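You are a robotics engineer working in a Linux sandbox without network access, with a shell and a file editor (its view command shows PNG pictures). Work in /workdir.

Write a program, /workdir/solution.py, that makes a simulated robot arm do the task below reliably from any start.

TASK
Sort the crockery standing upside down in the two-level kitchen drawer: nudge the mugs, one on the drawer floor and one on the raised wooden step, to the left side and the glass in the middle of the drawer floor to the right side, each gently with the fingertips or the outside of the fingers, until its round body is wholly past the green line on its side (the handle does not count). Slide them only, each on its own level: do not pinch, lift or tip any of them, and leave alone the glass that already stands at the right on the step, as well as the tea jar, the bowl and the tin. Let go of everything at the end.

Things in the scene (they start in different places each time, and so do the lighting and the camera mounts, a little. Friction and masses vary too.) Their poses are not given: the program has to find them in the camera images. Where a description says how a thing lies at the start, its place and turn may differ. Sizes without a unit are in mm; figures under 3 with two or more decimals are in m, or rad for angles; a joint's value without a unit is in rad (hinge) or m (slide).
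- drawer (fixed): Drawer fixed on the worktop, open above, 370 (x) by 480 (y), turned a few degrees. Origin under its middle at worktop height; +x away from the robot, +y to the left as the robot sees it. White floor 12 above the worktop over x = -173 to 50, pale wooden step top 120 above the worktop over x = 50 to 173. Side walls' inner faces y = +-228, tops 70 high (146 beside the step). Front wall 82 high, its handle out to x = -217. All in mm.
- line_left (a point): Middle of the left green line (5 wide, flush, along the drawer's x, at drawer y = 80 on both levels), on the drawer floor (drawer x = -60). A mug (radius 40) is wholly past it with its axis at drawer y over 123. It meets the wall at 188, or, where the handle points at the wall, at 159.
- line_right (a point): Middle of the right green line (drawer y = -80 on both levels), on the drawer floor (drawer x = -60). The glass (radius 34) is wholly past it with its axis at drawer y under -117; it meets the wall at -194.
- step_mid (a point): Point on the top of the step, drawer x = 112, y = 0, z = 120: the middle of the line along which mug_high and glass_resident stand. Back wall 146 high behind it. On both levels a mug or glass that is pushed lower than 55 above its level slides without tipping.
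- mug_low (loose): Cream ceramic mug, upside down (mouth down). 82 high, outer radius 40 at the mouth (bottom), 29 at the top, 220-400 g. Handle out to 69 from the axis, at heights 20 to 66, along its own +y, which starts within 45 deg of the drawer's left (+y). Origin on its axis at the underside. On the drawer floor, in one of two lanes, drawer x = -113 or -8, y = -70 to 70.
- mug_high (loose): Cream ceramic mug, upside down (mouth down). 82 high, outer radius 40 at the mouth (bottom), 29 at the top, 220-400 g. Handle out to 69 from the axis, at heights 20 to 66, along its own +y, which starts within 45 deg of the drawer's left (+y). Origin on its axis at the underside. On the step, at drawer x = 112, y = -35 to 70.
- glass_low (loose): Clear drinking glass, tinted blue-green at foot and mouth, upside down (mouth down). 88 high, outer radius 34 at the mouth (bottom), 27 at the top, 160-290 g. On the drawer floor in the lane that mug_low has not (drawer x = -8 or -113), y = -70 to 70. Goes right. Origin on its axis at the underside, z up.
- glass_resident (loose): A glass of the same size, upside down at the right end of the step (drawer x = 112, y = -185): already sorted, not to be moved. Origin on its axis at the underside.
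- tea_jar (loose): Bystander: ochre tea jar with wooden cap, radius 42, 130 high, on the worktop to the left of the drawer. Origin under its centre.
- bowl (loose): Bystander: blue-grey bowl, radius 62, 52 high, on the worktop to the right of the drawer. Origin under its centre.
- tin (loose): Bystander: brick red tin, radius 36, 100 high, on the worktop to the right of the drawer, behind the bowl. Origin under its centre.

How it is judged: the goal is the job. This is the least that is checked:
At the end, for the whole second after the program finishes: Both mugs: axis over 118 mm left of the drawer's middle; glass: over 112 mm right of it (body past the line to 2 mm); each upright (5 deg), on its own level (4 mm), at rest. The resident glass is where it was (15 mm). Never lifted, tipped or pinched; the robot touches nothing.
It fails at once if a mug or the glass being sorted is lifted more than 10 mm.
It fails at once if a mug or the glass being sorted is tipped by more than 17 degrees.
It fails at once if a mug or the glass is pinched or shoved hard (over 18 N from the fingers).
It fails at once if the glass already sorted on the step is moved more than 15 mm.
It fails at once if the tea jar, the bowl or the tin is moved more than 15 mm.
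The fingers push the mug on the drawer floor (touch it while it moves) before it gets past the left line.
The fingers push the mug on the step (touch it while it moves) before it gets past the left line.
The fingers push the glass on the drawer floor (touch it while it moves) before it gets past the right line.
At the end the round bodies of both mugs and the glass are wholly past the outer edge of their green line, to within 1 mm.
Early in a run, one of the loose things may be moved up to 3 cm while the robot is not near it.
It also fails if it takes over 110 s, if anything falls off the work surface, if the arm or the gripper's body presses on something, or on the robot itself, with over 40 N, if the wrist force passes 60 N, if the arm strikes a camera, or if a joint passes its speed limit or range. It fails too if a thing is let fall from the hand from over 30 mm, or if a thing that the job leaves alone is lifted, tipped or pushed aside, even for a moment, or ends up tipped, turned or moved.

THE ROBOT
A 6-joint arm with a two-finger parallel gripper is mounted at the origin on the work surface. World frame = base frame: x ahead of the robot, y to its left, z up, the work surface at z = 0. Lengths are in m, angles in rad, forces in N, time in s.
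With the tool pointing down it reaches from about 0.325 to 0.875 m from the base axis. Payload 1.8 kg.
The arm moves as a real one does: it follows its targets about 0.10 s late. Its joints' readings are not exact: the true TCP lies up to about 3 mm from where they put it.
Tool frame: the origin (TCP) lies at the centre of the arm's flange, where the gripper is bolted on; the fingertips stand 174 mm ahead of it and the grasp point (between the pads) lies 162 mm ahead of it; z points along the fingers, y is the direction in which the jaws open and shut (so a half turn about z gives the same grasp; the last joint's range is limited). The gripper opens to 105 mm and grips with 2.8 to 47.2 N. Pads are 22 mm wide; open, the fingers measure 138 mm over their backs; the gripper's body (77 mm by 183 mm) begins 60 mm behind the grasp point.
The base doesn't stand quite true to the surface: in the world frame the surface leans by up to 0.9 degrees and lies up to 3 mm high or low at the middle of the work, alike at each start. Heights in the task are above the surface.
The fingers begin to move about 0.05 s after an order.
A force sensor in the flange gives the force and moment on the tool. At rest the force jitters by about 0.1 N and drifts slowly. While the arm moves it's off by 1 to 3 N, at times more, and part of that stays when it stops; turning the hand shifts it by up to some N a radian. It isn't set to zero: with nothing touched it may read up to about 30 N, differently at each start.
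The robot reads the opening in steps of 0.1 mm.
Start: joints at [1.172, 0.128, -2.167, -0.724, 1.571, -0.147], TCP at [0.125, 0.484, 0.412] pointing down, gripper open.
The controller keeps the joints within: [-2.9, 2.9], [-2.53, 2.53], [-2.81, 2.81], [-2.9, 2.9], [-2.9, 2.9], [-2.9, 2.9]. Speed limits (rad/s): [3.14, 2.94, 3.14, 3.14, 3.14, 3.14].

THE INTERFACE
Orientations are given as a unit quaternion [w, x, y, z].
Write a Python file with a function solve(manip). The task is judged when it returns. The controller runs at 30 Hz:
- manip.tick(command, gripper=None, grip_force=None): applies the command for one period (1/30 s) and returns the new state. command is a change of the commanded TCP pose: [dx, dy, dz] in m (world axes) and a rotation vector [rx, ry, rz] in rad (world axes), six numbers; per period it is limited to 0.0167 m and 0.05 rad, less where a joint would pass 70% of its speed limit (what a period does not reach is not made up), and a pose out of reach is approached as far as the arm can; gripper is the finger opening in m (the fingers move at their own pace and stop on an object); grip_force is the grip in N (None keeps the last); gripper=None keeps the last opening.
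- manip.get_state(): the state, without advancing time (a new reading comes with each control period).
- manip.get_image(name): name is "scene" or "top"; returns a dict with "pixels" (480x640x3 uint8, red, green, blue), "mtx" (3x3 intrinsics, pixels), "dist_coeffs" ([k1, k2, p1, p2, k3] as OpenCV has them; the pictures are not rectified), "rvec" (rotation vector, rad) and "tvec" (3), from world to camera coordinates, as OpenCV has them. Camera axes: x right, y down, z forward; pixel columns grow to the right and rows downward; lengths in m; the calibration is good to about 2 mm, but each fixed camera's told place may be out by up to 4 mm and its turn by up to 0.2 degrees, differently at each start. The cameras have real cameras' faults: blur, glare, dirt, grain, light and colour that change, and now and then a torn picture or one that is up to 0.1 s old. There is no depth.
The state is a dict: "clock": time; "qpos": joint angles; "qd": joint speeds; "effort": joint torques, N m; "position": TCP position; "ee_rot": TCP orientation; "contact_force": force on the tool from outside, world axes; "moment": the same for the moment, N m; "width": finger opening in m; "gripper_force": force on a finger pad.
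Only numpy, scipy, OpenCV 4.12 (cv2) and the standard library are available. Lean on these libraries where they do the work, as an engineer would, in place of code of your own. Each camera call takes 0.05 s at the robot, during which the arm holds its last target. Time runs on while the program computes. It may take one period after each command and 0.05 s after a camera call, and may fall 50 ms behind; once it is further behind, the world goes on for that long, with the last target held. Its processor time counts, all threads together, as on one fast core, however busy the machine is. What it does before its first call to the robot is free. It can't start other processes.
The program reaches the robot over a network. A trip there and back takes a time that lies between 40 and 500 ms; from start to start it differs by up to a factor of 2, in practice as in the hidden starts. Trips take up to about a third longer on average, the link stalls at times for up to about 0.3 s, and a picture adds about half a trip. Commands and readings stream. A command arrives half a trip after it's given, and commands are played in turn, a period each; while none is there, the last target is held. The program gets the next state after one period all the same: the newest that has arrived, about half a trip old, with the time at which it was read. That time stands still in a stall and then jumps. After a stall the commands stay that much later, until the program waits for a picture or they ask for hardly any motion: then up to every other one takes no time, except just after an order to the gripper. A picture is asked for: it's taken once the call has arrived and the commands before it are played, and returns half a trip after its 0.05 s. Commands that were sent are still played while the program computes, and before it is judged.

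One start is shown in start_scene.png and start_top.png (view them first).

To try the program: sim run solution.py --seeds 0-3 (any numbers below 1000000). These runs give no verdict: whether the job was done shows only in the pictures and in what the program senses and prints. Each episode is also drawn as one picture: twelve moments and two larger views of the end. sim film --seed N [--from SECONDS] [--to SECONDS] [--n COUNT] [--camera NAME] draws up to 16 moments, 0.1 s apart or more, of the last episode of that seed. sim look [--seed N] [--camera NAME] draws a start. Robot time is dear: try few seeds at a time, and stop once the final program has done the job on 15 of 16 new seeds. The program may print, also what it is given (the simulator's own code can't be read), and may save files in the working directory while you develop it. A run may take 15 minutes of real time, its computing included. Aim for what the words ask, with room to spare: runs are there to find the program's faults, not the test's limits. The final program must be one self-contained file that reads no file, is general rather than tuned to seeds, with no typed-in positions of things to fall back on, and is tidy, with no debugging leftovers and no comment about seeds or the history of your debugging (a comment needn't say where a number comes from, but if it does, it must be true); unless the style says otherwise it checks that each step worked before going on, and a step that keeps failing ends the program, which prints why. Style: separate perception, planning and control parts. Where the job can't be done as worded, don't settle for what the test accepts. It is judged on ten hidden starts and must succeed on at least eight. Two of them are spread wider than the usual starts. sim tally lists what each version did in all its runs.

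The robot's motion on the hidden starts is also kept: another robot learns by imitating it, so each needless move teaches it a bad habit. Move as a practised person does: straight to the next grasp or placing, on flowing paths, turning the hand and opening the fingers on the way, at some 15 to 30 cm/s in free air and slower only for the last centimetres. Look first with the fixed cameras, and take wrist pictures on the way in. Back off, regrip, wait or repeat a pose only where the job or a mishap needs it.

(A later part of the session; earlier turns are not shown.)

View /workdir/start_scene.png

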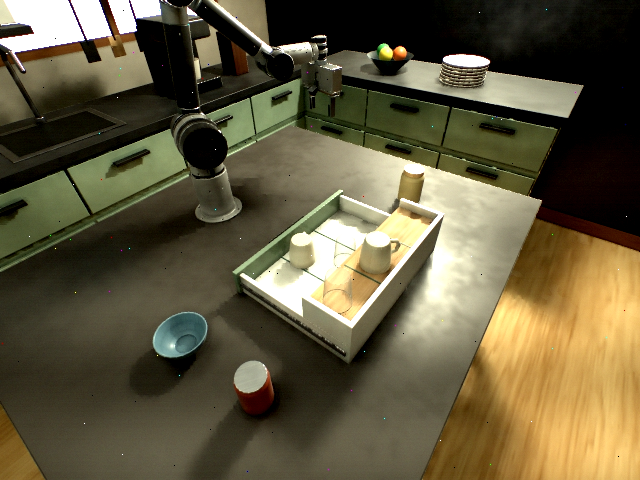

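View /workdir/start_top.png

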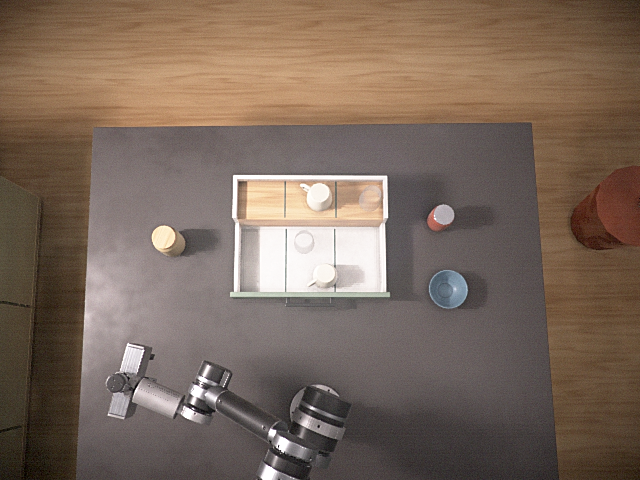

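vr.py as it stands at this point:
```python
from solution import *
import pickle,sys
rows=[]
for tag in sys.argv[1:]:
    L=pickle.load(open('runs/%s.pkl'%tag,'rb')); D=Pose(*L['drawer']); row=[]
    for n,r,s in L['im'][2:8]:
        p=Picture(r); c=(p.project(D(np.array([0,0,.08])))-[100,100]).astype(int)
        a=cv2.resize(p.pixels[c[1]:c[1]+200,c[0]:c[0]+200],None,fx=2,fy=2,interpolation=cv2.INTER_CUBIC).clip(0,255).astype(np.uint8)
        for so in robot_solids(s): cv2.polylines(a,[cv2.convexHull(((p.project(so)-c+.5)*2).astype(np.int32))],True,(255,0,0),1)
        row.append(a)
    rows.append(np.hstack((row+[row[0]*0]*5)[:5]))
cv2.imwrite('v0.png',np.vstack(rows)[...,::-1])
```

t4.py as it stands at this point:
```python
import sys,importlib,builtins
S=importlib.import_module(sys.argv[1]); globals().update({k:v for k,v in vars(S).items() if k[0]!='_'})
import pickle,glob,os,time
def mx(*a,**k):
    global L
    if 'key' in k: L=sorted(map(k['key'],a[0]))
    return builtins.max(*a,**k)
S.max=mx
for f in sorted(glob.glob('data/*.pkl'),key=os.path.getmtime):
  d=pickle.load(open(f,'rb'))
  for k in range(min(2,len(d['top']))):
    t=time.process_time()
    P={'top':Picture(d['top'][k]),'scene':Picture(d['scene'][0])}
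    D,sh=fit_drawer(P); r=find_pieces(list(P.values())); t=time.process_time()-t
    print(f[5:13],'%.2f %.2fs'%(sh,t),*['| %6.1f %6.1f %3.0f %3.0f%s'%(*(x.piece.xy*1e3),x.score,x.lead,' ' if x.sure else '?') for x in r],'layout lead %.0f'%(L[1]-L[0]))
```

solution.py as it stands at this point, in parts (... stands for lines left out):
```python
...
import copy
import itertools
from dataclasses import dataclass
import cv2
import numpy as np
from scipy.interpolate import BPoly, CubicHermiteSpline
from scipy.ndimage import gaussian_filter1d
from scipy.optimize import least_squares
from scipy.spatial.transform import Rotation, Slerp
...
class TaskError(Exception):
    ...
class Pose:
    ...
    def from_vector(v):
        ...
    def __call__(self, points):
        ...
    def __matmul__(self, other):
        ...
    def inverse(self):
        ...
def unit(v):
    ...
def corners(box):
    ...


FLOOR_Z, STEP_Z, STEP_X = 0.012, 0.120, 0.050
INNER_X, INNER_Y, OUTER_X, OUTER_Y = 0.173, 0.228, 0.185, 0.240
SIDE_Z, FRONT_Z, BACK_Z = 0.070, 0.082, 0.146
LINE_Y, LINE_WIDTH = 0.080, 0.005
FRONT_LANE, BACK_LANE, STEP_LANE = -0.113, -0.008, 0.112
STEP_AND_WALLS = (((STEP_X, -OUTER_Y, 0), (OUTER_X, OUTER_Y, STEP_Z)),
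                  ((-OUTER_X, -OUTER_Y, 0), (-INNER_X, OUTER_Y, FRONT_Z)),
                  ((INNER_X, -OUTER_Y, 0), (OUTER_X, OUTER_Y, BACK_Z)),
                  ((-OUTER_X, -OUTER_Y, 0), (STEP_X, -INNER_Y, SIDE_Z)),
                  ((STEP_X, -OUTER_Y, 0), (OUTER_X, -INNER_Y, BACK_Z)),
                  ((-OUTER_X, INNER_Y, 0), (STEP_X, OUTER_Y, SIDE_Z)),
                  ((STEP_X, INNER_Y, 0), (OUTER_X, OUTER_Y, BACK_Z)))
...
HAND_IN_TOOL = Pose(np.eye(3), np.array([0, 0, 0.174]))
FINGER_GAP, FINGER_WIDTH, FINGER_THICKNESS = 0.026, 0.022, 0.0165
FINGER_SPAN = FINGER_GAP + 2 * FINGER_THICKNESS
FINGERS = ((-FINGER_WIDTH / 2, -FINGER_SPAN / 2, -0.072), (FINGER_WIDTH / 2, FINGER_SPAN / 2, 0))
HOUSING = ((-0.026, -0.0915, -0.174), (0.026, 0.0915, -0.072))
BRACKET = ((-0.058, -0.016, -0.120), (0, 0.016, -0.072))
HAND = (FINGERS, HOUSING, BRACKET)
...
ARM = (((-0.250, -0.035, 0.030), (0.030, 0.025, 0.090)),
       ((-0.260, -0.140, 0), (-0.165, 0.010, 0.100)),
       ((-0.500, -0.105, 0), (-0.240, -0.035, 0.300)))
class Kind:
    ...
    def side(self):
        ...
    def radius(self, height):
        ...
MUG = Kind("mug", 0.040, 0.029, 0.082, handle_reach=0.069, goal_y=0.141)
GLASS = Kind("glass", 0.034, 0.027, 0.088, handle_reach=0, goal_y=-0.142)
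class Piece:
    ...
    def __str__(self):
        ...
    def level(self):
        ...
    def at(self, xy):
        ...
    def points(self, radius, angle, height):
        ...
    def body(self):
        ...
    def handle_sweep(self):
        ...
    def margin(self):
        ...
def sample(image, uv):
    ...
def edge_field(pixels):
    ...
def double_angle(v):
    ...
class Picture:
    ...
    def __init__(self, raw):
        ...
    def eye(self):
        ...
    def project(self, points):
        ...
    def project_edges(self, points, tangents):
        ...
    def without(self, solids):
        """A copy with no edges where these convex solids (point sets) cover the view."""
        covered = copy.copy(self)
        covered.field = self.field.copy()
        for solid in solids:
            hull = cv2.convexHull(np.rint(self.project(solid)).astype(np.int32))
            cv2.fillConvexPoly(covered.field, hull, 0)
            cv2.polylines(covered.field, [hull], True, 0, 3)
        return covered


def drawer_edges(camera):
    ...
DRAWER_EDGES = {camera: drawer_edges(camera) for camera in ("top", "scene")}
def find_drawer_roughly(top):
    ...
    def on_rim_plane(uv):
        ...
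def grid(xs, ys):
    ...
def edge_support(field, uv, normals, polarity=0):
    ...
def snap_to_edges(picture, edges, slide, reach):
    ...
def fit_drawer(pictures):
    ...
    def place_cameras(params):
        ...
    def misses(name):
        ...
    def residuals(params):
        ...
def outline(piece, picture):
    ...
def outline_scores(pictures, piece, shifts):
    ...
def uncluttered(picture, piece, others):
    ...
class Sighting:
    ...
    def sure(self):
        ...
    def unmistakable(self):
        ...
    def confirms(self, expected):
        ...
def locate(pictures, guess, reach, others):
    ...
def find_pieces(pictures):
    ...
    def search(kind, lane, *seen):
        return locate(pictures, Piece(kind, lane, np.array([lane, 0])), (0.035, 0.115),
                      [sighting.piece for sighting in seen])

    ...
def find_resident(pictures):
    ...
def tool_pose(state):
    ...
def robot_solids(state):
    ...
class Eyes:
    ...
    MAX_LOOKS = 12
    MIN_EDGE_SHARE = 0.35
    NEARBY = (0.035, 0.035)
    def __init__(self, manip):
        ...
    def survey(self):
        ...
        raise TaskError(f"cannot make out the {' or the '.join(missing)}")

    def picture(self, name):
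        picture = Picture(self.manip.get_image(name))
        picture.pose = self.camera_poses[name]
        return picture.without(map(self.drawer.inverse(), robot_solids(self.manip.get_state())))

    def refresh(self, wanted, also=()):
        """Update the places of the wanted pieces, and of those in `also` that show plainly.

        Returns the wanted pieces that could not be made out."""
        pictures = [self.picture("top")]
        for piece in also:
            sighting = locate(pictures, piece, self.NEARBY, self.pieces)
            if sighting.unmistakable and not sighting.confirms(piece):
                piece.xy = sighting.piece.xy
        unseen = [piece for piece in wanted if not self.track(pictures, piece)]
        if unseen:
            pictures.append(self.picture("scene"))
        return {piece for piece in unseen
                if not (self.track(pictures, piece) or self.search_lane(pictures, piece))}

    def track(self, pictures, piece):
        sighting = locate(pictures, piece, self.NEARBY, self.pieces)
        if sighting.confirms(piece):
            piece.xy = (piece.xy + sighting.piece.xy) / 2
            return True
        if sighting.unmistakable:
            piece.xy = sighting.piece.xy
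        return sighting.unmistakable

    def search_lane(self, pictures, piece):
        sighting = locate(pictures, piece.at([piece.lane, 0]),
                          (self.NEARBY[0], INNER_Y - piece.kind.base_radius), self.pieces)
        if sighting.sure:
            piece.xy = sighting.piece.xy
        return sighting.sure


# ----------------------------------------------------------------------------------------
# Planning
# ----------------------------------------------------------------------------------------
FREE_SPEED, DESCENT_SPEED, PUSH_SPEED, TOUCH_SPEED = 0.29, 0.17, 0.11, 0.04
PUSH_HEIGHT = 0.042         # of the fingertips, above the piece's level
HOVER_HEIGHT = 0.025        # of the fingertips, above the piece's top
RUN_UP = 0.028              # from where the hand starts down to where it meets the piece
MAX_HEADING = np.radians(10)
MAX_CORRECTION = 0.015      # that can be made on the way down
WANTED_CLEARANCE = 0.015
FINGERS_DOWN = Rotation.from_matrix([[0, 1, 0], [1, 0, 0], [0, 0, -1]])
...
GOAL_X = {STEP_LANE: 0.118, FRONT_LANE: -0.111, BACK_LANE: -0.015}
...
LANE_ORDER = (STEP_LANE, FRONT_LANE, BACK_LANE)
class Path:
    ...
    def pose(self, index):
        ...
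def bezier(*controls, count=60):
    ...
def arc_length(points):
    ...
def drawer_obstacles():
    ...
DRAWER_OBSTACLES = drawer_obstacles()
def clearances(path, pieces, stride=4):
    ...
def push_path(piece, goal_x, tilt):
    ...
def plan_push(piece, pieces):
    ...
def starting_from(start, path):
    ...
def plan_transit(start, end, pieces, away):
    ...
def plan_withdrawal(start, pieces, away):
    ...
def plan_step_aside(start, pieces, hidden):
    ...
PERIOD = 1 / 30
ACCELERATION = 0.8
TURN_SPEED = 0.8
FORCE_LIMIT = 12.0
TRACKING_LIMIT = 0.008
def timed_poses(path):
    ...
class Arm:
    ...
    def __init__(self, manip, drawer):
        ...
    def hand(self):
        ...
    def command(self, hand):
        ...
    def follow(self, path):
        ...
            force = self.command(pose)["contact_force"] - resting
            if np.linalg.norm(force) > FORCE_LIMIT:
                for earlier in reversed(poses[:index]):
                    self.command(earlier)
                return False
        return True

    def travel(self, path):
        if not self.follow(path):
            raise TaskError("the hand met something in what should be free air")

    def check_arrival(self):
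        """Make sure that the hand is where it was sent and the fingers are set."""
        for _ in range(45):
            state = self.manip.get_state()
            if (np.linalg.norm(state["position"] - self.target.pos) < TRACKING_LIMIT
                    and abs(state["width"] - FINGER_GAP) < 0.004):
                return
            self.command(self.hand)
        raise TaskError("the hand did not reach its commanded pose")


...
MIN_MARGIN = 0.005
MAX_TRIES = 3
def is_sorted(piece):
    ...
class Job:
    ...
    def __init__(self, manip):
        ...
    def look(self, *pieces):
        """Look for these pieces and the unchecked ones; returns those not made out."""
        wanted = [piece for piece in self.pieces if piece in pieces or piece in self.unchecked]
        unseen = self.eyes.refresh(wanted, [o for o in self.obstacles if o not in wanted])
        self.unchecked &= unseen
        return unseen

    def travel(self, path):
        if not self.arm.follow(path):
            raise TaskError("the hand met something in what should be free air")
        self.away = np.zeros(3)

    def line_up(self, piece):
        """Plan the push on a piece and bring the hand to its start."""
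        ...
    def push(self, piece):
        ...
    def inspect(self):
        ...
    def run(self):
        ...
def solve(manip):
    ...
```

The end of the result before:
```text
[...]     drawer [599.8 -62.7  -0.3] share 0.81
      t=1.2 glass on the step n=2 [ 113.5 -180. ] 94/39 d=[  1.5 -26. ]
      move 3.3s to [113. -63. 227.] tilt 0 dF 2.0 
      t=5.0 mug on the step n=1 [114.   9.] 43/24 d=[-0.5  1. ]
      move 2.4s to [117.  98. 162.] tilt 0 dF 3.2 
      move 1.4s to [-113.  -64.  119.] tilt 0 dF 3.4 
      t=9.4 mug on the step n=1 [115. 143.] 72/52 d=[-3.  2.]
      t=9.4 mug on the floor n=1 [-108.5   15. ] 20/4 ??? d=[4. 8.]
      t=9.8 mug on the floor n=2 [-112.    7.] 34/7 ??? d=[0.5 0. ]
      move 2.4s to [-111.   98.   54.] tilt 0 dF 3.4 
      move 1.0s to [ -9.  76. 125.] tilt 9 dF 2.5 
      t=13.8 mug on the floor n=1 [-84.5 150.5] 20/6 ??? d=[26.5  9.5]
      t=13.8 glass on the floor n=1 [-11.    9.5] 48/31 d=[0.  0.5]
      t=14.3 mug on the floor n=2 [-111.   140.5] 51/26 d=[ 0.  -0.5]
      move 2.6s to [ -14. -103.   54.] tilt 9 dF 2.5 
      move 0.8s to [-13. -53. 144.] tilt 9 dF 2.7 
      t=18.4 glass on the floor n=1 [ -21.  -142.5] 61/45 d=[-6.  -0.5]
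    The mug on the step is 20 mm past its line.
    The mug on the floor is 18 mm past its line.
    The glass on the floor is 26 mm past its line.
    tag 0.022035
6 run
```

```bash
cd /workdir; python3 vr.py 0.028350 0.022035 0.011886; sim film --seed 12 --from 13 --to 16.5 --n 8 --camera scene
```

View /workdir/v0.png

```text
picture: /workdir/pics/part_0_12.png
```

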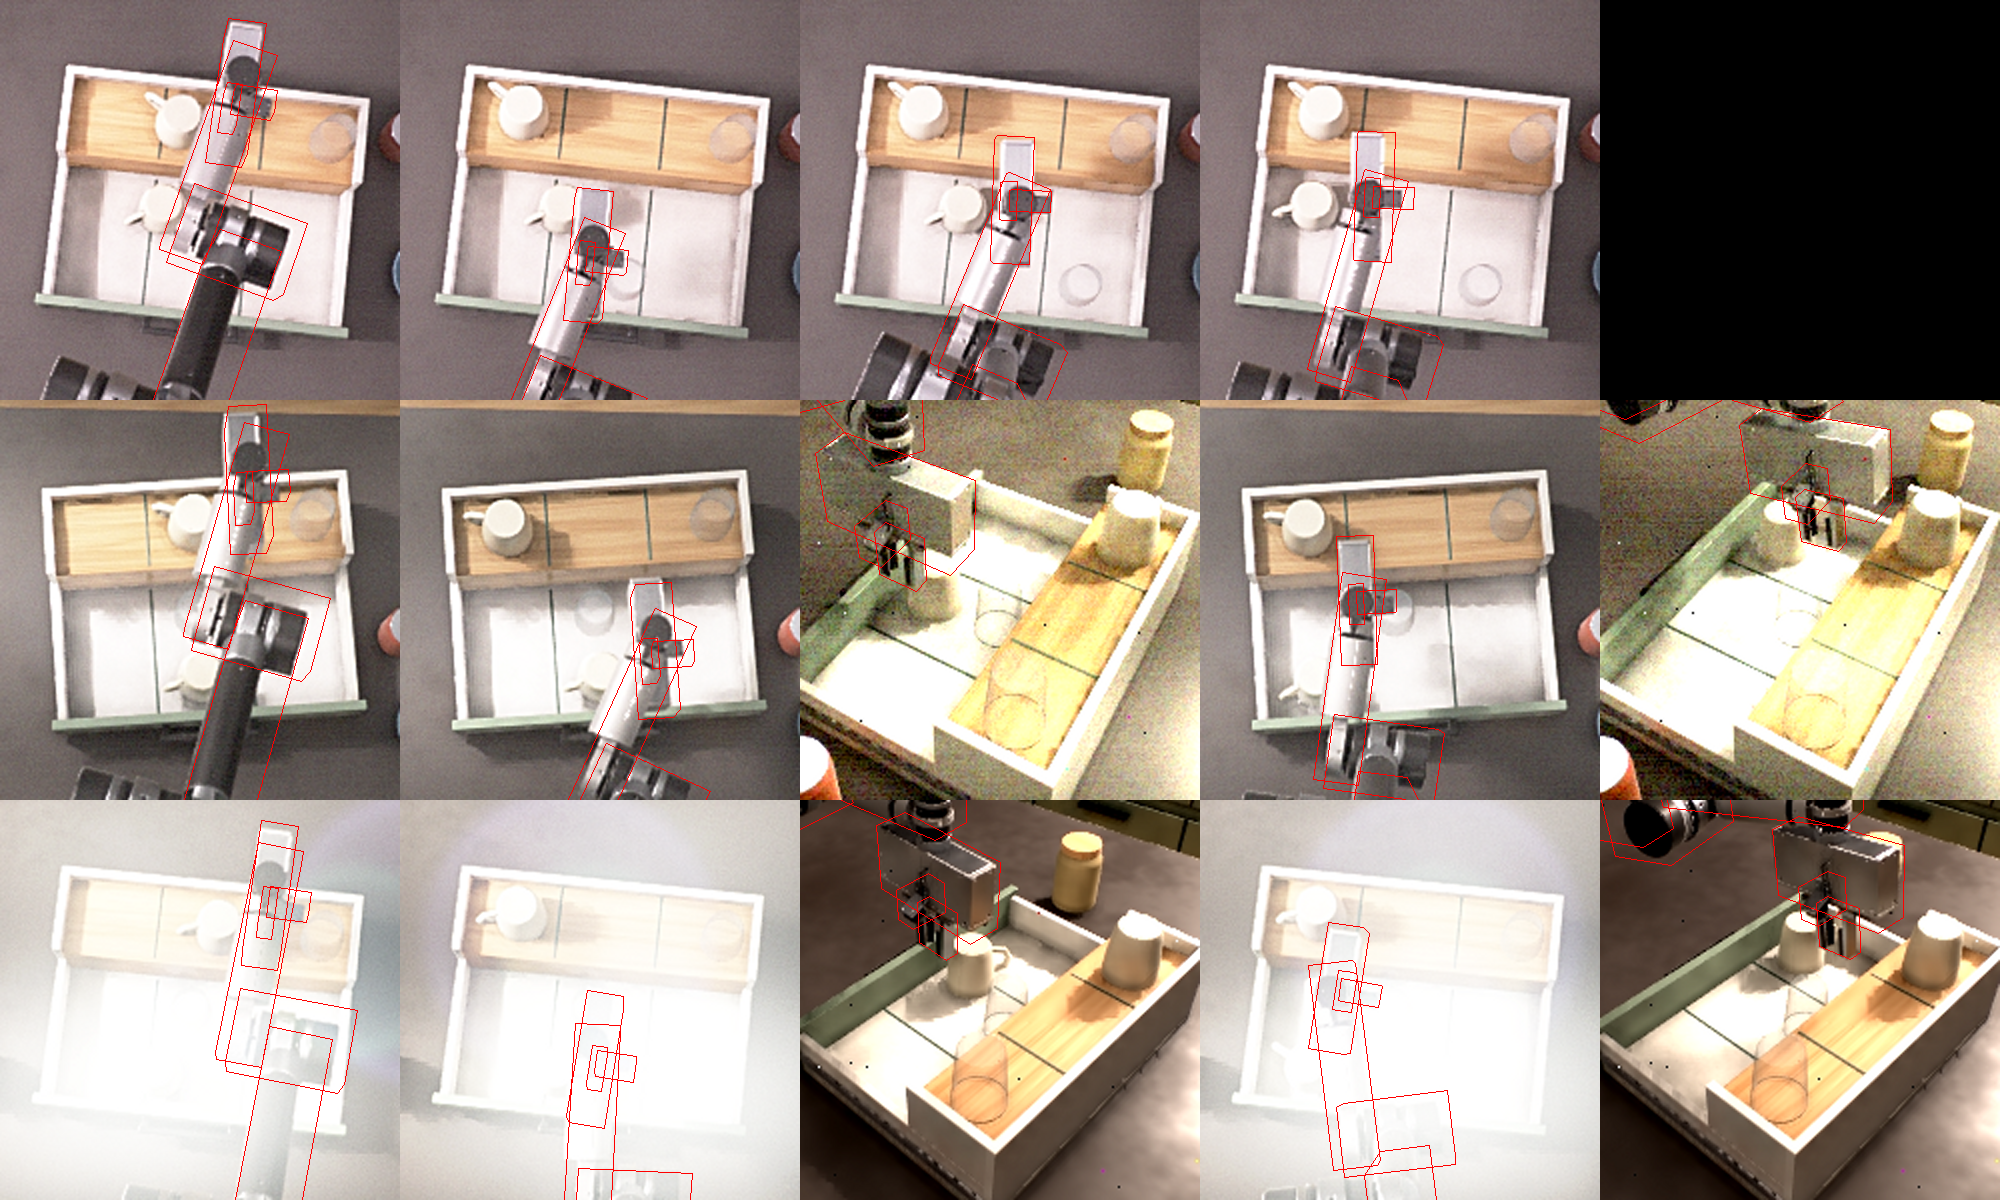

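```bash
cd /workdir; python3 - <<'E'
s=open('solution.py').read()
i=s.index("    def refresh"); j=s.index("\n\n# ------",i)
s=s[:i]+'''    def refresh(self, wanted, also=()):
        """Update the places of the wanted pieces, and of those in `also` that show plainly.

        The scene camera is asked too if a wanted piece does not show where it is expected.
        Returns the wanted pieces that could not be made out."""
        pictures = [self.picture("top")]
        unseen = [piece for piece in wanted if not self.confirm(pictures, piece)]
        if unseen:
            pictures.append(self.picture("scene"))
        for piece in also:
            sighting = locate(pictures, piece, self.NEARBY, self.pieces)
            if sighting.unmistakable and not sighting.confirms(piece):
                piece.xy = sighting.piece.xy
        return {piece for piece in unseen
                if not (self.confirm(pictures, piece) or self.search_lane(pictures, piece))}

    def confirm(self, pictures, piece):
        sighting = locate(pictures, piece, self.NEARBY, self.pieces)
        if not sighting.confirms(piece):
            return False
        piece.xy = (piece.xy + sighting.piece.xy) / 2
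        return True

    def search_lane(self, pictures, piece):
        sighting = locate(pictures, piece.at([piece.lane, 0]),
                          (self.NEARBY[0], INNER_Y - piece.kind.base_radius), self.pieces)
        if sighting.sure:
            piece.xy = sighting.piece.xy
        return sighting.sure
'''+s[j:]
s=s.replace("[hull], True, 0, 3)","[hull], True, 0, 2)")
i=s.index("    def travel(self, path):\n        if not self.follow"); j=s.index("    def check_arrival"); s=s[:i]+s[j:]
open('solution.py','w').write(s)
E
cat > t6.py <<'E'
# whole-lane search (no prior) on every logged look
from solution import *
import pickle,glob
for f in sorted(glob.glob('runs/*.pkl')):
    L=pickle.load(open(f,'rb')); P={n:Picture(r) for n,r,_ in L['im'][:2]}; D,_=fit_drawer(P)
    ps=sorted([x.piece for x in find_pieces(P.values())],key=lambda p:LANE_ORDER.index(p.lane)); looks=[]
    for n,r,s in L['im'][2:]:
        p=Picture(r); p.pose=P[n].pose; p=p.without(map(D.inverse(),robot_solids(s)))
        looks.append([p]) if n=='top' else looks[-1].append(p)
    o=f[5:13]
    for k,pics in enumerate(looks[:4]):
        o+=' ||'
        for j,p in enumerate(ps):
            x=locate(pics,p.at([p.lane,0]),(.035,.19),ps) if j in(k,k-1) else locate(pics,p,(.035,.035),ps); e=1e3*np.linalg.norm(x.piece.xy-p.xy)
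            if j==k: o+=' %s e%3.0f %3.0f/%3.0f'%(p.kind.name[0],e,x.score,x.lead)
            if e>8 and (x.sure if j in(k,k-1) else x.unmistakable): o+=' FALSE(%d n=%d e%.0f %.0f/%.0f)'%(j,len(pics),e,x.score,x.lead)
        if k<3: ps[k].xy=np.array([GOAL_X[ps[k].lane],ps[k].kind.goal_y])
    print(o)
E
export OMP_NUM_THREADS=1 OPENBLAS_NUM_THREADS=1; python3 t6.py; python3 t4.py solution | awk '{print $NF}' | sort -n | head -5 | xargs;  python3 t4.py solution | grep '?'
cat > inj.py <<'E'
_sv = Eyes.survey
def _survey(self):
    _sv(self); k = int(self.pieces[0].xy[1] > 0)
    offs = [[(0, .03), (0, .03), (0, -.03)], [(-.02, -.02), (.02, -.02), (-.02, .02)]][k]
    for p, o in zip(self.pieces, offs): print('true', p, p.xy*1e3, 'belief off by', o); p.xy = p.xy + o
    if k:
        t = _W.tick; cnt = [0]
        def tick(s, c, **kw):
            r = dict(t(s, c, **kw))
            if r['position'][2] < .24: cnt[0] += 1
            if cnt[0] == 30: r['contact_force'] = r['contact_force'] + [0, 20, 0]
            return r
        _W.tick = tick
Eyes.survey = _survey
E
cat solution.py devtail.py inj.py > devi.py; sim run devi.py --seeds 14-15 | grep -v drawn
```

```text
0.001139 || m e  3  88/ 12 || g e  1  95/ 56 || m e  1  56/ 20 ||
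0.001790 || m e  3  39/  9 || g e  1  84/ 43 || m e  1  55/ 25 ||
0.003016 || m e  1  50/ 18 || m e  2  51/  9 || g e  3  38/  7 ||
0.003090 || m e  2  46/ 17 || g e  0  74/ 54 || m e  2  44/  9 ||
0.006188 || m e  2  37/  9 || m e  3  30/  1 || g e  1  47/ 25 ||
0.011886 || m e  4  36/  3 || m e  3  50/ 13 || g e  2  31/  9 ||
0.012910 || m e  2  55/ 17 || g e  0  70/ 52 || m e  3  58/ 35 ||
0.022035 || m e  2  44/ 14 || m e  1  37/  2 || g e  1  63/ 31 ||
0.028350 || m e  1  52/ 19 || g e244  56/ 10 || m e  0  45/ 17 ||
27 45 47 54 55
0.011886 0.86 0.34s |  111.0  -20.5 122  67  | -114.5   58.0  99  42  |   -9.0   21.0  17   2? layout lead 27
seed 14: ran (27.12 s, 1.07 s of it while the program computed)
  peaks (forces smoothed over 0.04 s; joint_speed as a share of its limit): {'wrist_N': 2.61, 'joint_speed': 0.26}
  printed:
    drawer [599.8 -62.6  -0.5] share 0.81
      t=1.2 glass on the step n=2 [ 113.5 -180. ] 93/54 d=[  1.5 -26. ]
    true mug on the step [114.5   7.5] belief off by (-0.02, -0.02)
    true mug on the floor [-112.5    7. ] belief off by (0.02, -0.02)
    true glass on the floor [-11.   9.] belief off by (-0.02, 0.02)
      move 3.3s to [ 84. -82. 227.] tilt 0 dF 2.1 
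      t=5.0 mug on the step n=1 [114.    7.5] 64/36 d=[19.5 20. ]
      t=5.5 mug on the floor n=2 [-112.     6.5] 96/55 d=[-19.5  19.5]
      t=5.5 glass on the floor n=2 [-10.    9.5] 51/33 d=[ 21.  -19.5]
      t=5.5 mug on the step n=2 [114.   6.] 80/48 d=[19.5 18.5]
      t=5.5 mug on the step n=2 [114.   6.] 80/3 ??? d=[2. 6.]
      move 0.6s to [  84. -142.  227.] tilt 0 dF 2.1 
      t=6.6 mug on the step n=1 [114.   8.] 73/53 d=[19.5 20.5]
      t=7.1 mug on the step n=2 [114.5   8. ] 80/54 d=[20.  20.5]
      t=7.2 mug on the step n=2 [114.5   8. ] 80/29 d=[2.5 8. ]
      move 0.7s to [113. -63. 227.] tilt 0 dF 1.8 
      move 2.4s to [117.  98. 162.] tilt 0 dF 2.7 
      move 1.4s to [-113.  -64.  119.] tilt 0 dF 3.8 
      t=12.2 mug on the step n=1 [115. 143.] 66/45 d=[-3.  2.]
      t=12.2 mug on the floor n=1 [-109.   12.] 29/12 d=[3.  5.5]
      move 3.6s to [-111.   98.   54.] tilt 0 dF 2.8 BLOCKED
    Backed off: the push on the mug on the floor met resistance.
      t=16.4 mug on the floor n=1 [-84.5   2.3] 24/3 ??? d=[26. -7.]
      t=17.0 mug on the floor n=2 [-83.   11.8] 27/8 ??? d=[27.5  2.5]
      t=17.1 mug on the floor n=2 [-110.5   87. ] 63/23 d=[ 2.5 87. ]
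      move 0.7s to [-110.   16.  119.] tilt 0 dF 1.2 
      move 1.7s to [-111.   98.   54.] tilt 0 dF 2.5 
      move 1.0s to [ -8.  76. 125.] tilt 9 dF 4.8 
      t=21.1 mug on the floor n=1 [-72. 153.] 22/4 ??? d=[39. 12.]
      t=21.1 glass on the floor n=1 [-11.   9.] 49/33 d=[-1.  -0.5]
      t=21.7 mug on the floor n=2 [-112.  142.] 57/26 d=[-1.  1.]
      move 2.6s to [ -14. -103.   54.] tilt 9 dF 2.4 
      move 0.8s to [-12. -53. 144.] tilt 9 dF 3.3 
      t=25.6 glass on the floor n=1 [ -21.5 -142. ] 63/44 d=[-6.5  0. ]
    The mug on the step is 20 mm past its line.
    The mug on the floor is 19 mm past its line.
    The glass on the floor is 25 mm past its line.
    tag 0.022035
seed 15: ran (21.17 s, 0.77 s of it while the program computed)
  peaks (forces smoothed over 0.04 s; joint_speed as a share of its limit): {'wrist_N': 1.92, 'joint_speed': 0.3}
  printed:
    drawer [523.  -84.   -0.9] share 0.90
      t=1.0 glass on the step n=2 [ 109.5 -185. ] 77/28 d=[ -2.5 -31. ]
    true mug on the step [116.5 -32.5] belief off by (0, 0.03)
    true mug on the floor [-112.  -50.] belief off by (0, 0.03)
    true glass on the floor [-9.  65.5] belief off by (0, -0.03)
      move 3.2s to [116. -73. 227.] tilt 0 dF 3.1 
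      t=4.7 mug on the step n=1 [116. -30.] 30/14 d=[ -0.5 -27.5]
      t=5.1 mug on the floor n=2 [-111.5  -49.5] 93/62 d=[  0.5 -29.5]
      t=5.2 glass on the floor n=2 [-9.  65.5] 76/52 d=[ 0. 30.]
      t=5.2 mug on the step n=2 [116.5 -31.5] 72/43 d=[  0. -29.]
      t=5.2 mug on the step n=2 [116.5 -31.5] 72/17 d=[  4.5 -31.5]
      move 0.4s to [ 116. -102.  227.] tilt 0 dF 1.7 
      move 2.8s to [118.  98. 162.] tilt 0 dF 2.3 
      move 1.5s to [-112. -120.  119.] tilt 0 dF 3.9 
      t=10.5 mug on the step n=1 [119. 142.] 73/53 d=[1. 1.]
      t=10.5 mug on the floor n=1 [-111.5  -45.5] 36/23 d=[0. 4.]
      move 2.9s to [-111.   98.   54.] tilt 0 dF 2.2 
      move 1.0s to [ -7. 132. 125.] tilt 12 dF 2.8 
      t=15.0 mug on the floor n=1 [-148.   160.5] 14/5 ??? d=[-37.   19.5]
      t=15.0 glass on the floor n=1 [-9. 64.] 51/35 d=[ 0.  -1.5]
      t=15.4 mug on the floor n=2 [-111.  142.] 72/44 d=[0. 1.]
      move 3.1s to [ -14. -103.   54.] tilt 12 dF 2.6 
      move 0.8s to [-12. -53. 144.] tilt 12 dF 1.7 
      t=19.7 glass on the floor n=1 [ -20. -144.] 64/49 d=[-5. -2.]
    The mug on the step is 19 mm past its line.
    The mug on the floor is 19 mm past its line.
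    The glass on the floor is 26 mm past its line.
    tag 0.005506
2 run
```

```bash
cd /workdir; python3 - <<'E'
s=open('solution.py').read()
i=s.index("    def search_lane"); j=s.index("\n\n# ------",i)
s=s[:i]+'''    def search(self, pictures, piece):
        """Look for a piece near its last place, then along the whole way it could have gone."""
        sighting = locate(pictures, piece, self.NEARBY, self.pieces)
        if not sighting.unmistakable:
            at_wall = INNER_Y - piece.kind.base_radius
            middle = piece.at([piece.lane, piece.kind.side * (at_wall - START_Y) / 2])
            sighting = locate(pictures, middle, (self.NEARBY[0], (at_wall + START_Y) / 2),
                              self.pieces)
        if sighting.sure:
            piece.xy = sighting.piece.xy
        return sighting.sure
'''+s[j:]
s=s.replace("self.search_lane(","self.search(").replace("(0.035, 0.115)","(0.035, START_Y)")
s=s.replace("STEP_AND_WALLS = (","START_Y = 0.115             # bound on how far from the middle an unsorted piece stands\nSTEP_AND_WALLS = (",1)
open('solution.py','w').write(s)
E
awk 'length>100' solution.py; sed -n '/^def drawer_edges/,/^def outline(/p;/^class Eyes/,$p' solution.py
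```

View /workdir/pics/part_0_12.png

```text
def drawer_edges(camera):
    """Points, tangents and is-a-painted-line flags of the drawer edges a camera sees."""
    edges = [((OUTER_X, -OUTER_Y, BACK_Z), (OUTER_X, OUTER_Y, BACK_Z), False),
             ((INNER_X, -INNER_Y, BACK_Z), (INNER_X, INNER_Y, BACK_Z), False),
             ((STEP_X, -INNER_Y, STEP_Z), (STEP_X, INNER_Y, STEP_Z), False),
             ((-INNER_X, -INNER_Y, FRONT_Z), (-INNER_X, INNER_Y, FRONT_Z), False)]
    for y in (-LINE_Y, LINE_Y):
        edges += [((-INNER_X, y, FLOOR_Z), (0, y, FLOOR_Z), True),
                  ((STEP_X, y, STEP_Z), (0.155, y, STEP_Z), True)]
    for y in (-OUTER_Y, OUTER_Y):
        edges += [((-INNER_X, y, SIDE_Z), (STEP_X, y, SIDE_Z), False),
                  ((STEP_X, y, BACK_Z), (OUTER_X, y, BACK_Z), False)]
    if camera == "top":
        edges += [((STEP_X, -INNER_Y, FLOOR_Z), (STEP_X, INNER_Y, FLOOR_Z), False)]
    else:
        edges += [((-OUTER_X, -INNER_Y, FRONT_Z), (-OUTER_X, INNER_Y, FRONT_Z), False),
                  ((STEP_X, INNER_Y, STEP_Z), (INNER_X, INNER_Y, STEP_Z), False),
                  ((STEP_X, -OUTER_Y, SIDE_Z), (STEP_X, -OUTER_Y, BACK_Z), False),
                  ((-INNER_X, INNER_Y, FLOOR_Z), (-INNER_X, INNER_Y, SIDE_Z), False),
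                  ((-INNER_X, -0.18, FLOOR_Z), (-INNER_X, INNER_Y, FLOOR_Z), False),
                  ((OUTER_X, -OUTER_Y, 0), (OUTER_X, OUTER_Y, 0), False)]
        for inner, outer in ((-INNER_Y, -OUTER_Y), (INNER_Y, OUTER_Y)):
            edges += [((-INNER_X, inner, SIDE_Z), (STEP_X, inner, SIDE_Z), False),
                      ((STEP_X, inner, BACK_Z), (INNER_X, inner, BACK_Z), False),
                      ((OUTER_X, outer, 0), (OUTER_X, outer, BACK_Z), False)]
    rows = []
    for a, b, painted in edges:
        span = np.subtract(b, a)
        for point in np.linspace(a, b, int(np.linalg.norm(span) / 0.008))[1:-1]:
            rows.append(np.r_[point, unit(span), painted])
    rows = np.array(rows)
    return rows[:, :3], rows[:, 3:6], rows[:, 6] > 0


DRAWER_EDGES = {camera: drawer_edges(camera) for camera in ("top", "scene")}


def find_drawer_roughly(top):
    """Match the drawer's outline over the whole top picture; returns world (x, y, yaw)."""
    field = cv2.pyrDown(top.field[..., :2])
    eye = top.pose.inverse()

    def on_rim_plane(uv):
        ray = eye.rot @ np.linalg.solve(top.mtx, np.r_[uv, 1])
        return eye.pos + ray * (SIDE_Z - eye.pos[2]) / ray[2]

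    centre = top.mtx[:2, 2]
    points, tangents, _ = DRAWER_EDGES["top"]
    matches = []
    for yaw in np.radians(np.arange(-20, 21, 2)):
        pose = Pose.from_vector(np.r_[on_rim_plane(centre)[:2], 0, 0, 0, yaw])
        uv, normals = top.project_edges(pose(points), tangents @ pose.rot.T)
        cells = np.rint(uv / 2).astype(int)
        origin = cells.min(0)
        cells -= origin
        template = np.zeros((*(cells.max(0)[::-1] + 1), 2), np.float32)
        template[cells[:, 1], cells[:, 0]] = double_angle(normals)
        _, score, _, place = cv2.minMaxLoc(cv2.matchTemplate(field, template, cv2.TM_CCORR))
        matches.append((score, *on_rim_plane(centre + 2 * (place - origin))[:2], yaw))
    return max(matches)[1:]


def grid(xs, ys):
    return np.stack(np.meshgrid(xs, ys), -1).reshape(-1, 2)


def edge_support(field, uv, normals, polarity=0):
    """Sum, for each row of pixels in `uv`, how well the edges there run across `normals`.

    `polarity` is positive where the picture should brighten along the normal."""
    expected = np.c_[double_angle(normals), np.reshape(polarity, (-1, 1)) * normals]
    return sample(field, uv).reshape(len(uv), -1) @ expected.ravel().astype(np.float32)


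def snap_to_edges(picture, edges, slide, reach):
    """Slide the whole outline up to `slide` pixels onto the picture's edges, then look
    `reach` pixels to either side of each of its points for the edge or line there."""
    points, tangents, painted = edges
    uv, normals = picture.project_edges(points, tangents)
    shifted = uv + grid(*[np.arange(-slide, slide + 0.1, 0.5)] * 2)[:, None]
    uv = shifted[edge_support(picture.field, shifted, normals).argmax()]
    step = 0.25
    offsets = np.arange(-reach - 3, reach + 3 + step, step)
    across = uv[:, None] + offsets[:, None] * normals[:, None]
    along = (normals[:, ::-1] * [1, -1])[:, None]
    profile = sum(sample(picture.pixels, across + k * along) for k in (-1, 0, 1))
    slope = np.linalg.norm(gaussian_filter1d(profile, 0.6 / step, axis=1, order=1), axis=2)
    grey = profile.sum(2)
    valley = gaussian_filter1d(grey - grey.mean(1, keepdims=True), 0.8 / step, axis=1, order=2)
    strength = np.where(painted[:, None], valley, slope) * (np.abs(offsets) <= reach)
    found = offsets[strength.argmax(1)]
    peaked = np.abs(found) < reach
    return points[peaked], (uv + found[:, None] * normals)[peaked], normals[peaked]


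def fit_drawer(pictures):
    """Fit the drawer's pose together with a small correction to each camera's mount.

    Leaves each picture's pose relative to the drawer. Returns the drawer's world pose and
    the share of the model's edges that was found in the poorer picture."""
    told = {name: picture.pose for name, picture in pictures.items()}
    x, y, yaw = find_drawer_roughly(pictures["top"])
    start = np.r_[x, y, 0, 0, 0, yaw, np.zeros(6 * len(pictures))]
    sigma = np.r_[1, 1, 0.002, 0.01, 0.01, 1,
                  np.tile([0.002] * 3 + [0.0015] * 3, len(pictures))]

    def place_cameras(params):
        drawer, *mounts = map(Pose.from_vector, params.reshape(-1, 6))
        for name, mount in zip(pictures, mounts):
            pictures[name].pose = mount @ told[name] @ drawer

    def misses(name):
        points, uv, normals = found[name]
        return np.sum((pictures[name].project(points) - uv) * normals, 1)

    def residuals(params):
        place_cameras(params)
        return np.concatenate([(params - start) / sigma]
                              + [weights[name] * misses(name) for name in found])

    params = start
    for reach, slides in ((4, {"top": 0}), (3, {"top": 0}), (2, {"top": 0, "scene": 5}),
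                          (1.5, {"top": 0, "scene": 3}), (1.5, {"top": 0, "scene": 0})):
        place_cameras(params)
        found = {name: snap_to_edges(pictures[name], DRAWER_EDGES[name], slide, reach)
                 for name, slide in slides.items()}
        weights = {name: 0.7 / np.hypot(1, 2 * misses(name) / reach) for name in found}
        params = least_squares(residuals, params, x_scale=0.002, max_nfev=3).x
    place_cameras(params)
    share = min(np.sum(np.abs(misses(name)) < 0.8) / len(DRAWER_EDGES[name][0])
                for name in pictures)
    return Pose.from_vector(params[:6]), share


def outline(piece, picture):
class Eyes:
    """Keeps track of the drawer and the pieces with the two fixed cameras."""
    MAX_LOOKS = 12
    MIN_EDGE_SHARE = 0.35
    NEARBY = (0.035, 0.035)

    def __init__(self, manip):
        self.manip = manip
        self.drawer = None
        self.camera_poses = {}
        self.pieces = []
        self.resident = None

    def survey(self):
        """Find the drawer and the pieces, while the arm is out of the way."""
        for _ in range(self.MAX_LOOKS):
            pictures = {name: Picture(self.manip.get_image(name)) for name in ("scene", "top")}
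            self.drawer, share = fit_drawer(pictures)
            missing = ["drawer"]
            if share < self.MIN_EDGE_SHARE:
                continue
            sightings = find_pieces(pictures.values())
            missing = [str(sighting.piece) for sighting in sightings if not sighting.sure]
            if not missing:
                self.camera_poses = {name: picture.pose for name, picture in pictures.items()}
                self.pieces = [sighting.piece for sighting in sightings]
                self.resident = find_resident(pictures.values())
                return
        raise TaskError(f"cannot make out the {' or the '.join(missing)}")

    def picture(self, name):
        picture = Picture(self.manip.get_image(name))
        picture.pose = self.camera_poses[name]
        return picture.without(map(self.drawer.inverse(), robot_solids(self.manip.get_state())))

    def refresh(self, wanted, also=()):
        """Update the places of the wanted pieces, and of those in `also` that show plainly.

        The scene camera is asked too if a wanted piece does not show where it is expected.
        Returns the wanted pieces that could not be made out."""
        pictures = [self.picture("top")]
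        unseen = [piece for piece in wanted if not self.confirm(pictures, piece)]
        if unseen:
            pictures.append(self.picture("scene"))
        for piece in also:
            sighting = locate(pictures, piece, self.NEARBY, self.pieces)
            if sighting.unmistakable and not sighting.confirms(piece):
                piece.xy = sighting.piece.xy
        return {piece for piece in unseen
                if not (self.confirm(pictures, piece) or self.search(pictures, piece))}

    def confirm(self, pictures, piece):
        sighting = locate(pictures, piece, self.NEARBY, self.pieces)
        if not sighting.confirms(piece):
            return False
        piece.xy = (piece.xy + sighting.piece.xy) / 2
        return True

    def search(self, pictures, piece):
        """Look for a piece near its last place, then along the whole way it could have gone."""
        sighting = locate(pictures, piece, self.NEARBY, self.pieces)
        if not sighting.unmistakable:
            at_wall = INNER_Y - piece.kind.base_radius
            middle = piece.at([piece.lane, piece.kind.side * (at_wall - START_Y) / 2])
            sighting = locate(pictures, middle, (self.NEARBY[0], (at_wall + START_Y) / 2),
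                              self.pieces)
        if sighting.sure:
            piece.xy = sighting.piece.xy
        return sighting.sure


# ----------------------------------------------------------------------------------------
# Planning
# ----------------------------------------------------------------------------------------

FREE_SPEED, DESCENT_SPEED, PUSH_SPEED, TOUCH_SPEED = 0.29, 0.17, 0.11, 0.04
PUSH_HEIGHT = 0.042         # of the fingertips, above the piece's level
HOVER_HEIGHT = 0.025        # of the fingertips, above the piece's top
RUN_UP = 0.028              # from where the hand starts down to where it meets the piece
MAX_HEADING = np.radians(10)
MAX_CORRECTION = 0.015      # that can be made on the way down
WANTED_CLEARANCE = 0.015
FINGERS_DOWN = Rotation.from_matrix([[0, 1, 0], [1, 0, 0], [0, 0, -1]])

# Each push is steered to an x that keeps a handle off the walls and leaves the hand room.
GOAL_X = {STEP_LANE: 0.118, FRONT_LANE: -0.111, BACK_LANE: -0.015}

# The back lane comes last: there the hand reaches over both other lanes.
LANE_ORDER = (STEP_LANE, FRONT_LANE, BACK_LANE)


@dataclass
class Path:
    """Closely spaced poses of the hand, each with a speed limit."""
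    points: np.ndarray
    turns: Rotation
    speeds: np.ndarray

    def pose(self, index):
        return Pose(self.turns[index].as_matrix(), self.points[index])


def bezier(*controls, count=60):
    return BPoly(np.array(controls)[:, None], [0, 1])(np.linspace(0, 1, count))


def arc_length(points):
    return np.r_[0, np.cumsum(np.linalg.norm(np.diff(points, axis=0), axis=1))]


def drawer_obstacles():
    """Points along the upper edges of the step and the walls."""
    points = []
    for box in STEP_AND_WALLS:
        ring = corners(box)[[1, 3, 7, 5, 1]]
        points += [np.linspace(a, b, int(np.linalg.norm(b - a) / 0.012) + 1, endpoint=False)
                   for a, b in zip(ring, ring[1:])]
    return np.vstack(points)


DRAWER_OBSTACLES = drawer_obstacles()


def clearances(path, pieces, stride=4):
    """Distance from the hand to the drawer and the pieces at every `stride`-th pose.

    A place where a handle only might be counts as tight, not as blocked."""
    solid = np.vstack([DRAWER_OBSTACLES] + [piece.body() for piece in pieces])
    obstacles = np.vstack([solid] + [piece.handle_sweep() for piece in pieces]).T
    rots = path.turns[::stride].inv().as_matrix()
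    local = (rots @ (obstacles - path.points[::stride, :, None])).astype(np.float32)
    distances = np.min([np.linalg.norm(local - np.clip(local, low, high), axis=1)
                        for low, high in np.array(HAND, np.float32)[..., None]], axis=0)
    distances[:, len(solid):] += 0.004
    return distances.min(1)


def push_path(piece, goal_x, tilt):
    """From above and behind the piece, down and on through it to its goal."""
    kind = piece.kind
    ahead = kind.side * (kind.goal_y - piece.xy[1])
    heading = np.clip(np.arctan2(goal_x - piece.xy[0], ahead), -MAX_HEADING, MAX_HEADING)
    forward = np.array([np.sin(heading), kind.side * np.cos(heading), 0])
    behind = FINGER_WIDTH / 2 + np.sqrt(kind.radius(PUSH_HEIGHT) ** 2 - (FINGER_GAP / 2) ** 2)
    touch = np.r_[piece.xy, piece.level + PUSH_HEIGHT] - behind * forward
    foot = touch - RUN_UP * forward
    hover = foot + [0, 0, kind.height + HOVER_HEIGHT - PUSH_HEIGHT]
    along = np.linspace(-0.006, ahead / np.cos(heading), 50)
    descent = bezier(hover, foot, foot, foot, touch + along[0] * forward, count=40)[:-1]
    points = np.vstack([descent, touch + along[:, None] * forward])
    speeds = np.r_[np.full(len(descent), DESCENT_SPEED),
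                   np.interp(along, [0.006, 0.030], [TOUCH_SPEED, PUSH_SPEED])]
    turns = Rotation.from_euler("yz", [[-tilt, -kind.side * heading]] * len(points))
    return Path(points, turns * FINGERS_DOWN, speeds)


def plan_push(piece, pieces):
    """The push that leans the hand and strays from its lane no more than clearance asks for."""
    others = [other for other in pieces if other is not piece]
    near, far = (STEP_X, INNER_X) if piece.level == STEP_Z else (-INNER_X, STEP_X)
    inset = piece.kind.base_radius + 0.002
    options = sorted((0.2 * abs(stray) + 0.015 * tilt, GOAL_X[piece.lane] + stray, tilt)
                     for stray in (0, -0.011, 0.011, -0.019, 0.019)
                     for tilt in np.radians(np.arange(0, 22, 3)))
    best, best_cost = None, np.inf
    for effort, goal_x, tilt in options:
        if effort < best_cost and near + inset < goal_x < far - inset:
            path = push_path(piece, goal_x, tilt)
            room = clearances(path, others, stride=8).min()
            cost = effort + max(WANTED_CLEARANCE - room, 0)
            if room > 0 and cost < best_cost:
                best, best_cost = path, cost
    if best is None:
        raise TaskError(f"there is no room for the hand behind the {piece}")
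    return best


def starting_from(start, path):
    """The path with its first 4 cm bent so that it begins at a nearby pose."""
    fade = np.clip(1 - arc_length(path.points) / 0.04, 0, 1)[:, None] ** 2
    turn = (Rotation.from_matrix(start.rot) * path.turns[0].inv()).as_rotvec()
    return Path(path.points + fade * (start.pos - path.points[0]),
                Rotation.from_rotvec(fade * turn) * path.turns, path.speeds)


def plan_transit(start, end, pieces, away):
    """The flattest clear arc between two hand poses, leaving in the direction `away`."""
    slerp = Slerp([0, 1], Rotation.from_matrix([start.rot, end.rot]))
    best, best_room = None, -WANTED_CLEARANCE / 2
    for rise in np.arange(0, 0.13, 0.02):
        crest = max(start.pos[2], end.pos[2]) + rise
        leave = start.pos + 0.025 * away + [0, 0, max(end.pos[2] - start.pos[2], 0) / 2 + rise]
        arrive = np.r_[0.8 * end.pos[:2] + 0.2 * start.pos[:2], (end.pos[2] + crest) / 2]
        points = bezier(start.pos, leave, np.r_[leave[:2], crest], arrive, end.pos, count=81)
        length = arc_length(points)
        share = length / length[-1]
        path = Path(points, slerp(np.clip(share ** 2 * (3 - 2 * share), 0, 1)),
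                    np.full(len(points), FREE_SPEED))
        free = clearances(path, pieces)
        needed = np.minimum.reduce([np.full(len(free), WANTED_CLEARANCE),
                                    free[0] + 0.25 * length[::4],
                                    free[-1] + 0.25 * (length[-1] - length[::4])])
        room = np.min(free - needed)
        if room > best_room:
            best, best_room = path, room
        if room > -0.002:
            break
    if best is None:
        raise TaskError("there is no clear way for the hand")
    return best


def plan_withdrawal(start, pieces, away):
    """Back off from the piece just pushed and rise until the cameras can see it."""
    end = Pose(start.rot, start.pos + 0.05 * away + [0, 0, 0.09])
    return plan_transit(start, end, pieces, away)


def plan_step_aside(start, pieces, hidden):
    """Take the hand to where it no longer hides a piece from the cameras."""
    end = np.r_[start.pos[0], hidden.xy[1] - 0.13 * hidden.kind.side, max(start.pos[2], 0.19)]
    return plan_transit(start, Pose(start.rot, end), pieces, np.zeros(3))


# ----------------------------------------------------------------------------------------
# Control
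# ----------------------------------------------------------------------------------------

PERIOD = 1 / 30
ACCELERATION = 0.8
TURN_SPEED = 0.8
FORCE_LIMIT = 12.0
TRACKING_LIMIT = 0.008


def timed_poses(path):
    """One pose per control period, from rest to rest, within the speed limits."""
    length = arc_length(path.points)
    steps = np.diff(length)
    tangents = np.gradient(path.points, length, axis=0)
    curvature = np.linalg.norm(np.gradient(tangents, length, axis=0), axis=1)
    limits = np.minimum(path.speeds ** 2, ACCELERATION / (curvature + 1e-6))
    turning = (path.turns[1:] * path.turns[:-1].inv()).magnitude() / steps
    limits[1:] = np.minimum(limits[1:], (TURN_SPEED / (turning + 1e-6)) ** 2)
    limits[[0, -1]] = 0
    speeds = np.sqrt(np.min(limits + 2 * ACCELERATION * np.abs(length - length[:, None]), axis=1))
    times = np.r_[0, np.cumsum(2 * steps / (speeds[1:] + speeds[:-1]))]
    ticks = np.linspace(0, times[-1], int(times[-1] / PERIOD) + 2)[1:]
    travelled = np.clip(CubicHermiteSpline(times, length, speeds)(ticks), 0, length[-1])
    points = CubicHermiteSpline(length, path.points, tangents)(travelled)
    return list(map(Pose, Slerp(length, path.turns)(travelled).as_matrix(), points))


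class Arm:
    """Moves the hand through poses given in the drawer's frame."""

    def __init__(self, manip, drawer):
        self.manip = manip
        self.drawer = drawer
        self.target = tool_pose(manip.get_state())

    @property
    def hand(self):
        return self.drawer.inverse() @ self.target @ HAND_IN_TOOL

    def command(self, hand):
        target = self.drawer @ hand @ HAND_IN_TOOL.inverse()
        turn = Rotation.from_matrix(target.rot @ self.target.rot.T).as_rotvec()
        state = self.manip.tick(np.r_[target.pos - self.target.pos, turn], gripper=FINGER_GAP)
        self.target = target
        return state

    def follow(self, path):
        """Follow a path. On meeting resistance, go back along it and return False."""
        poses = timed_poses(path)
        resting = np.array(self.manip.get_state()["contact_force"])
        for index, pose in enumerate(poses):
            force = self.command(pose)["contact_force"] - resting
            if np.linalg.norm(force) > FORCE_LIMIT:
                for earlier in reversed(poses[:index]):
                    self.command(earlier)
                return False
        return True

    def check_arrival(self):
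        """Make sure that the hand is where it was sent and the fingers are set."""
        for _ in range(45):
            state = self.manip.get_state()
            if (np.linalg.norm(state["position"] - self.target.pos) < TRACKING_LIMIT
                    and abs(state["width"] - FINGER_GAP) < 0.004):
                return
            self.command(self.hand)
        raise TaskError("the hand did not reach its commanded pose")


# ----------------------------------------------------------------------------------------
# The job
# ----------------------------------------------------------------------------------------

MIN_MARGIN = 0.005
MAX_TRIES = 3


def is_sorted(piece):
    return piece.margin() >= MIN_MARGIN


class Job:
    """Pushes the pieces in turn. The look before each push also checks the last one."""

    def __init__(self, manip):
        self.eyes = Eyes(manip)
        self.eyes.survey()
        self.arm = Arm(manip, self.eyes.drawer)
        self.pieces = sorted(self.eyes.pieces, key=lambda piece: LANE_ORDER.index(piece.lane))
        self.obstacles = self.pieces + [self.eyes.resident]
        self.tries = dict.fromkeys(self.pieces, 0)
        self.unchecked = set()      # pushed, and not seen since
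        self.away = np.zeros(3)     # the way off the piece that the fingers are touching

    def look(self, *pieces):
        """Look for these pieces and the unchecked ones; returns those not made out."""
        wanted = [piece for piece in self.pieces if piece in pieces or piece in self.unchecked]
        unseen = self.eyes.refresh(wanted, [o for o in self.obstacles if o not in wanted])
        self.unchecked &= unseen
        return unseen

    def travel(self, path):
        if not self.arm.follow(path):
            raise TaskError("the hand met something in what should be free air")
        self.away = np.zeros(3)

    def line_up(self, piece):
        """Plan the push on a piece and bring the hand to its start."""
        path = plan_push(piece, self.obstacles)
        if np.linalg.norm(path.points[0] - self.arm.hand.pos) > MAX_CORRECTION:
            self.travel(plan_transit(self.arm.hand, path.pose(0), self.obstacles, self.away))
        return starting_from(self.arm.hand, path)

    def push(self, piece):
        """Hover behind the piece, see where it stands now, and slide it to its goal."""
        self.tries[piece] += 1
        if self.tries[piece] > MAX_TRIES:
            raise TaskError(f"the {piece} is not past its line after {MAX_TRIES} tries")
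        self.line_up(piece)
        if piece in self.look(piece):
            self.travel(plan_step_aside(self.arm.hand, self.obstacles, piece))
            if piece in self.look(piece):
                print(f"The {piece} does not show; going by where it was last seen.")
        self.arm.check_arrival()
        if is_sorted(piece):
            return
        path = self.line_up(piece)
        if self.arm.follow(path):
            forward = unit(path.points[-1] - path.points[-2])
            piece.xy = piece.xy + forward[:2] * (piece.kind.goal_y - piece.xy[1]) / forward[1]
            self.away = -forward
        else:
            print(f"Backed off: the push on the {piece} met resistance.")
        self.unchecked.add(piece)

    def inspect(self):
        """Let go, and check the pushes whose outcome has not been seen yet."""
        if self.away.any():
            self.travel(plan_withdrawal(self.arm.hand, self.obstacles, self.away))
        for attempt in range(MAX_TRIES):
            unseen = self.look()
            if not unseen:
                return
            hidden = min(unseen, key=self.pieces.index)
            if attempt == 0:
                self.travel(plan_step_aside(self.arm.hand, self.obstacles, hidden))
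        raise TaskError(f"cannot make out the {hidden} to check its push")

    def run(self):
        while waiting := [piece for piece in self.pieces if not is_sorted(piece)]:
            self.push(waiting[0])
            if all(map(is_sorted, self.pieces)):
                self.inspect()
        for piece in self.pieces:
            print(f"The {piece} is {1000 * piece.margin():.0f} mm past its line.")


def solve(manip):
    try:
        Job(manip).run()
    except TaskError as error:
        print(f"Stopped: {error}.")
```

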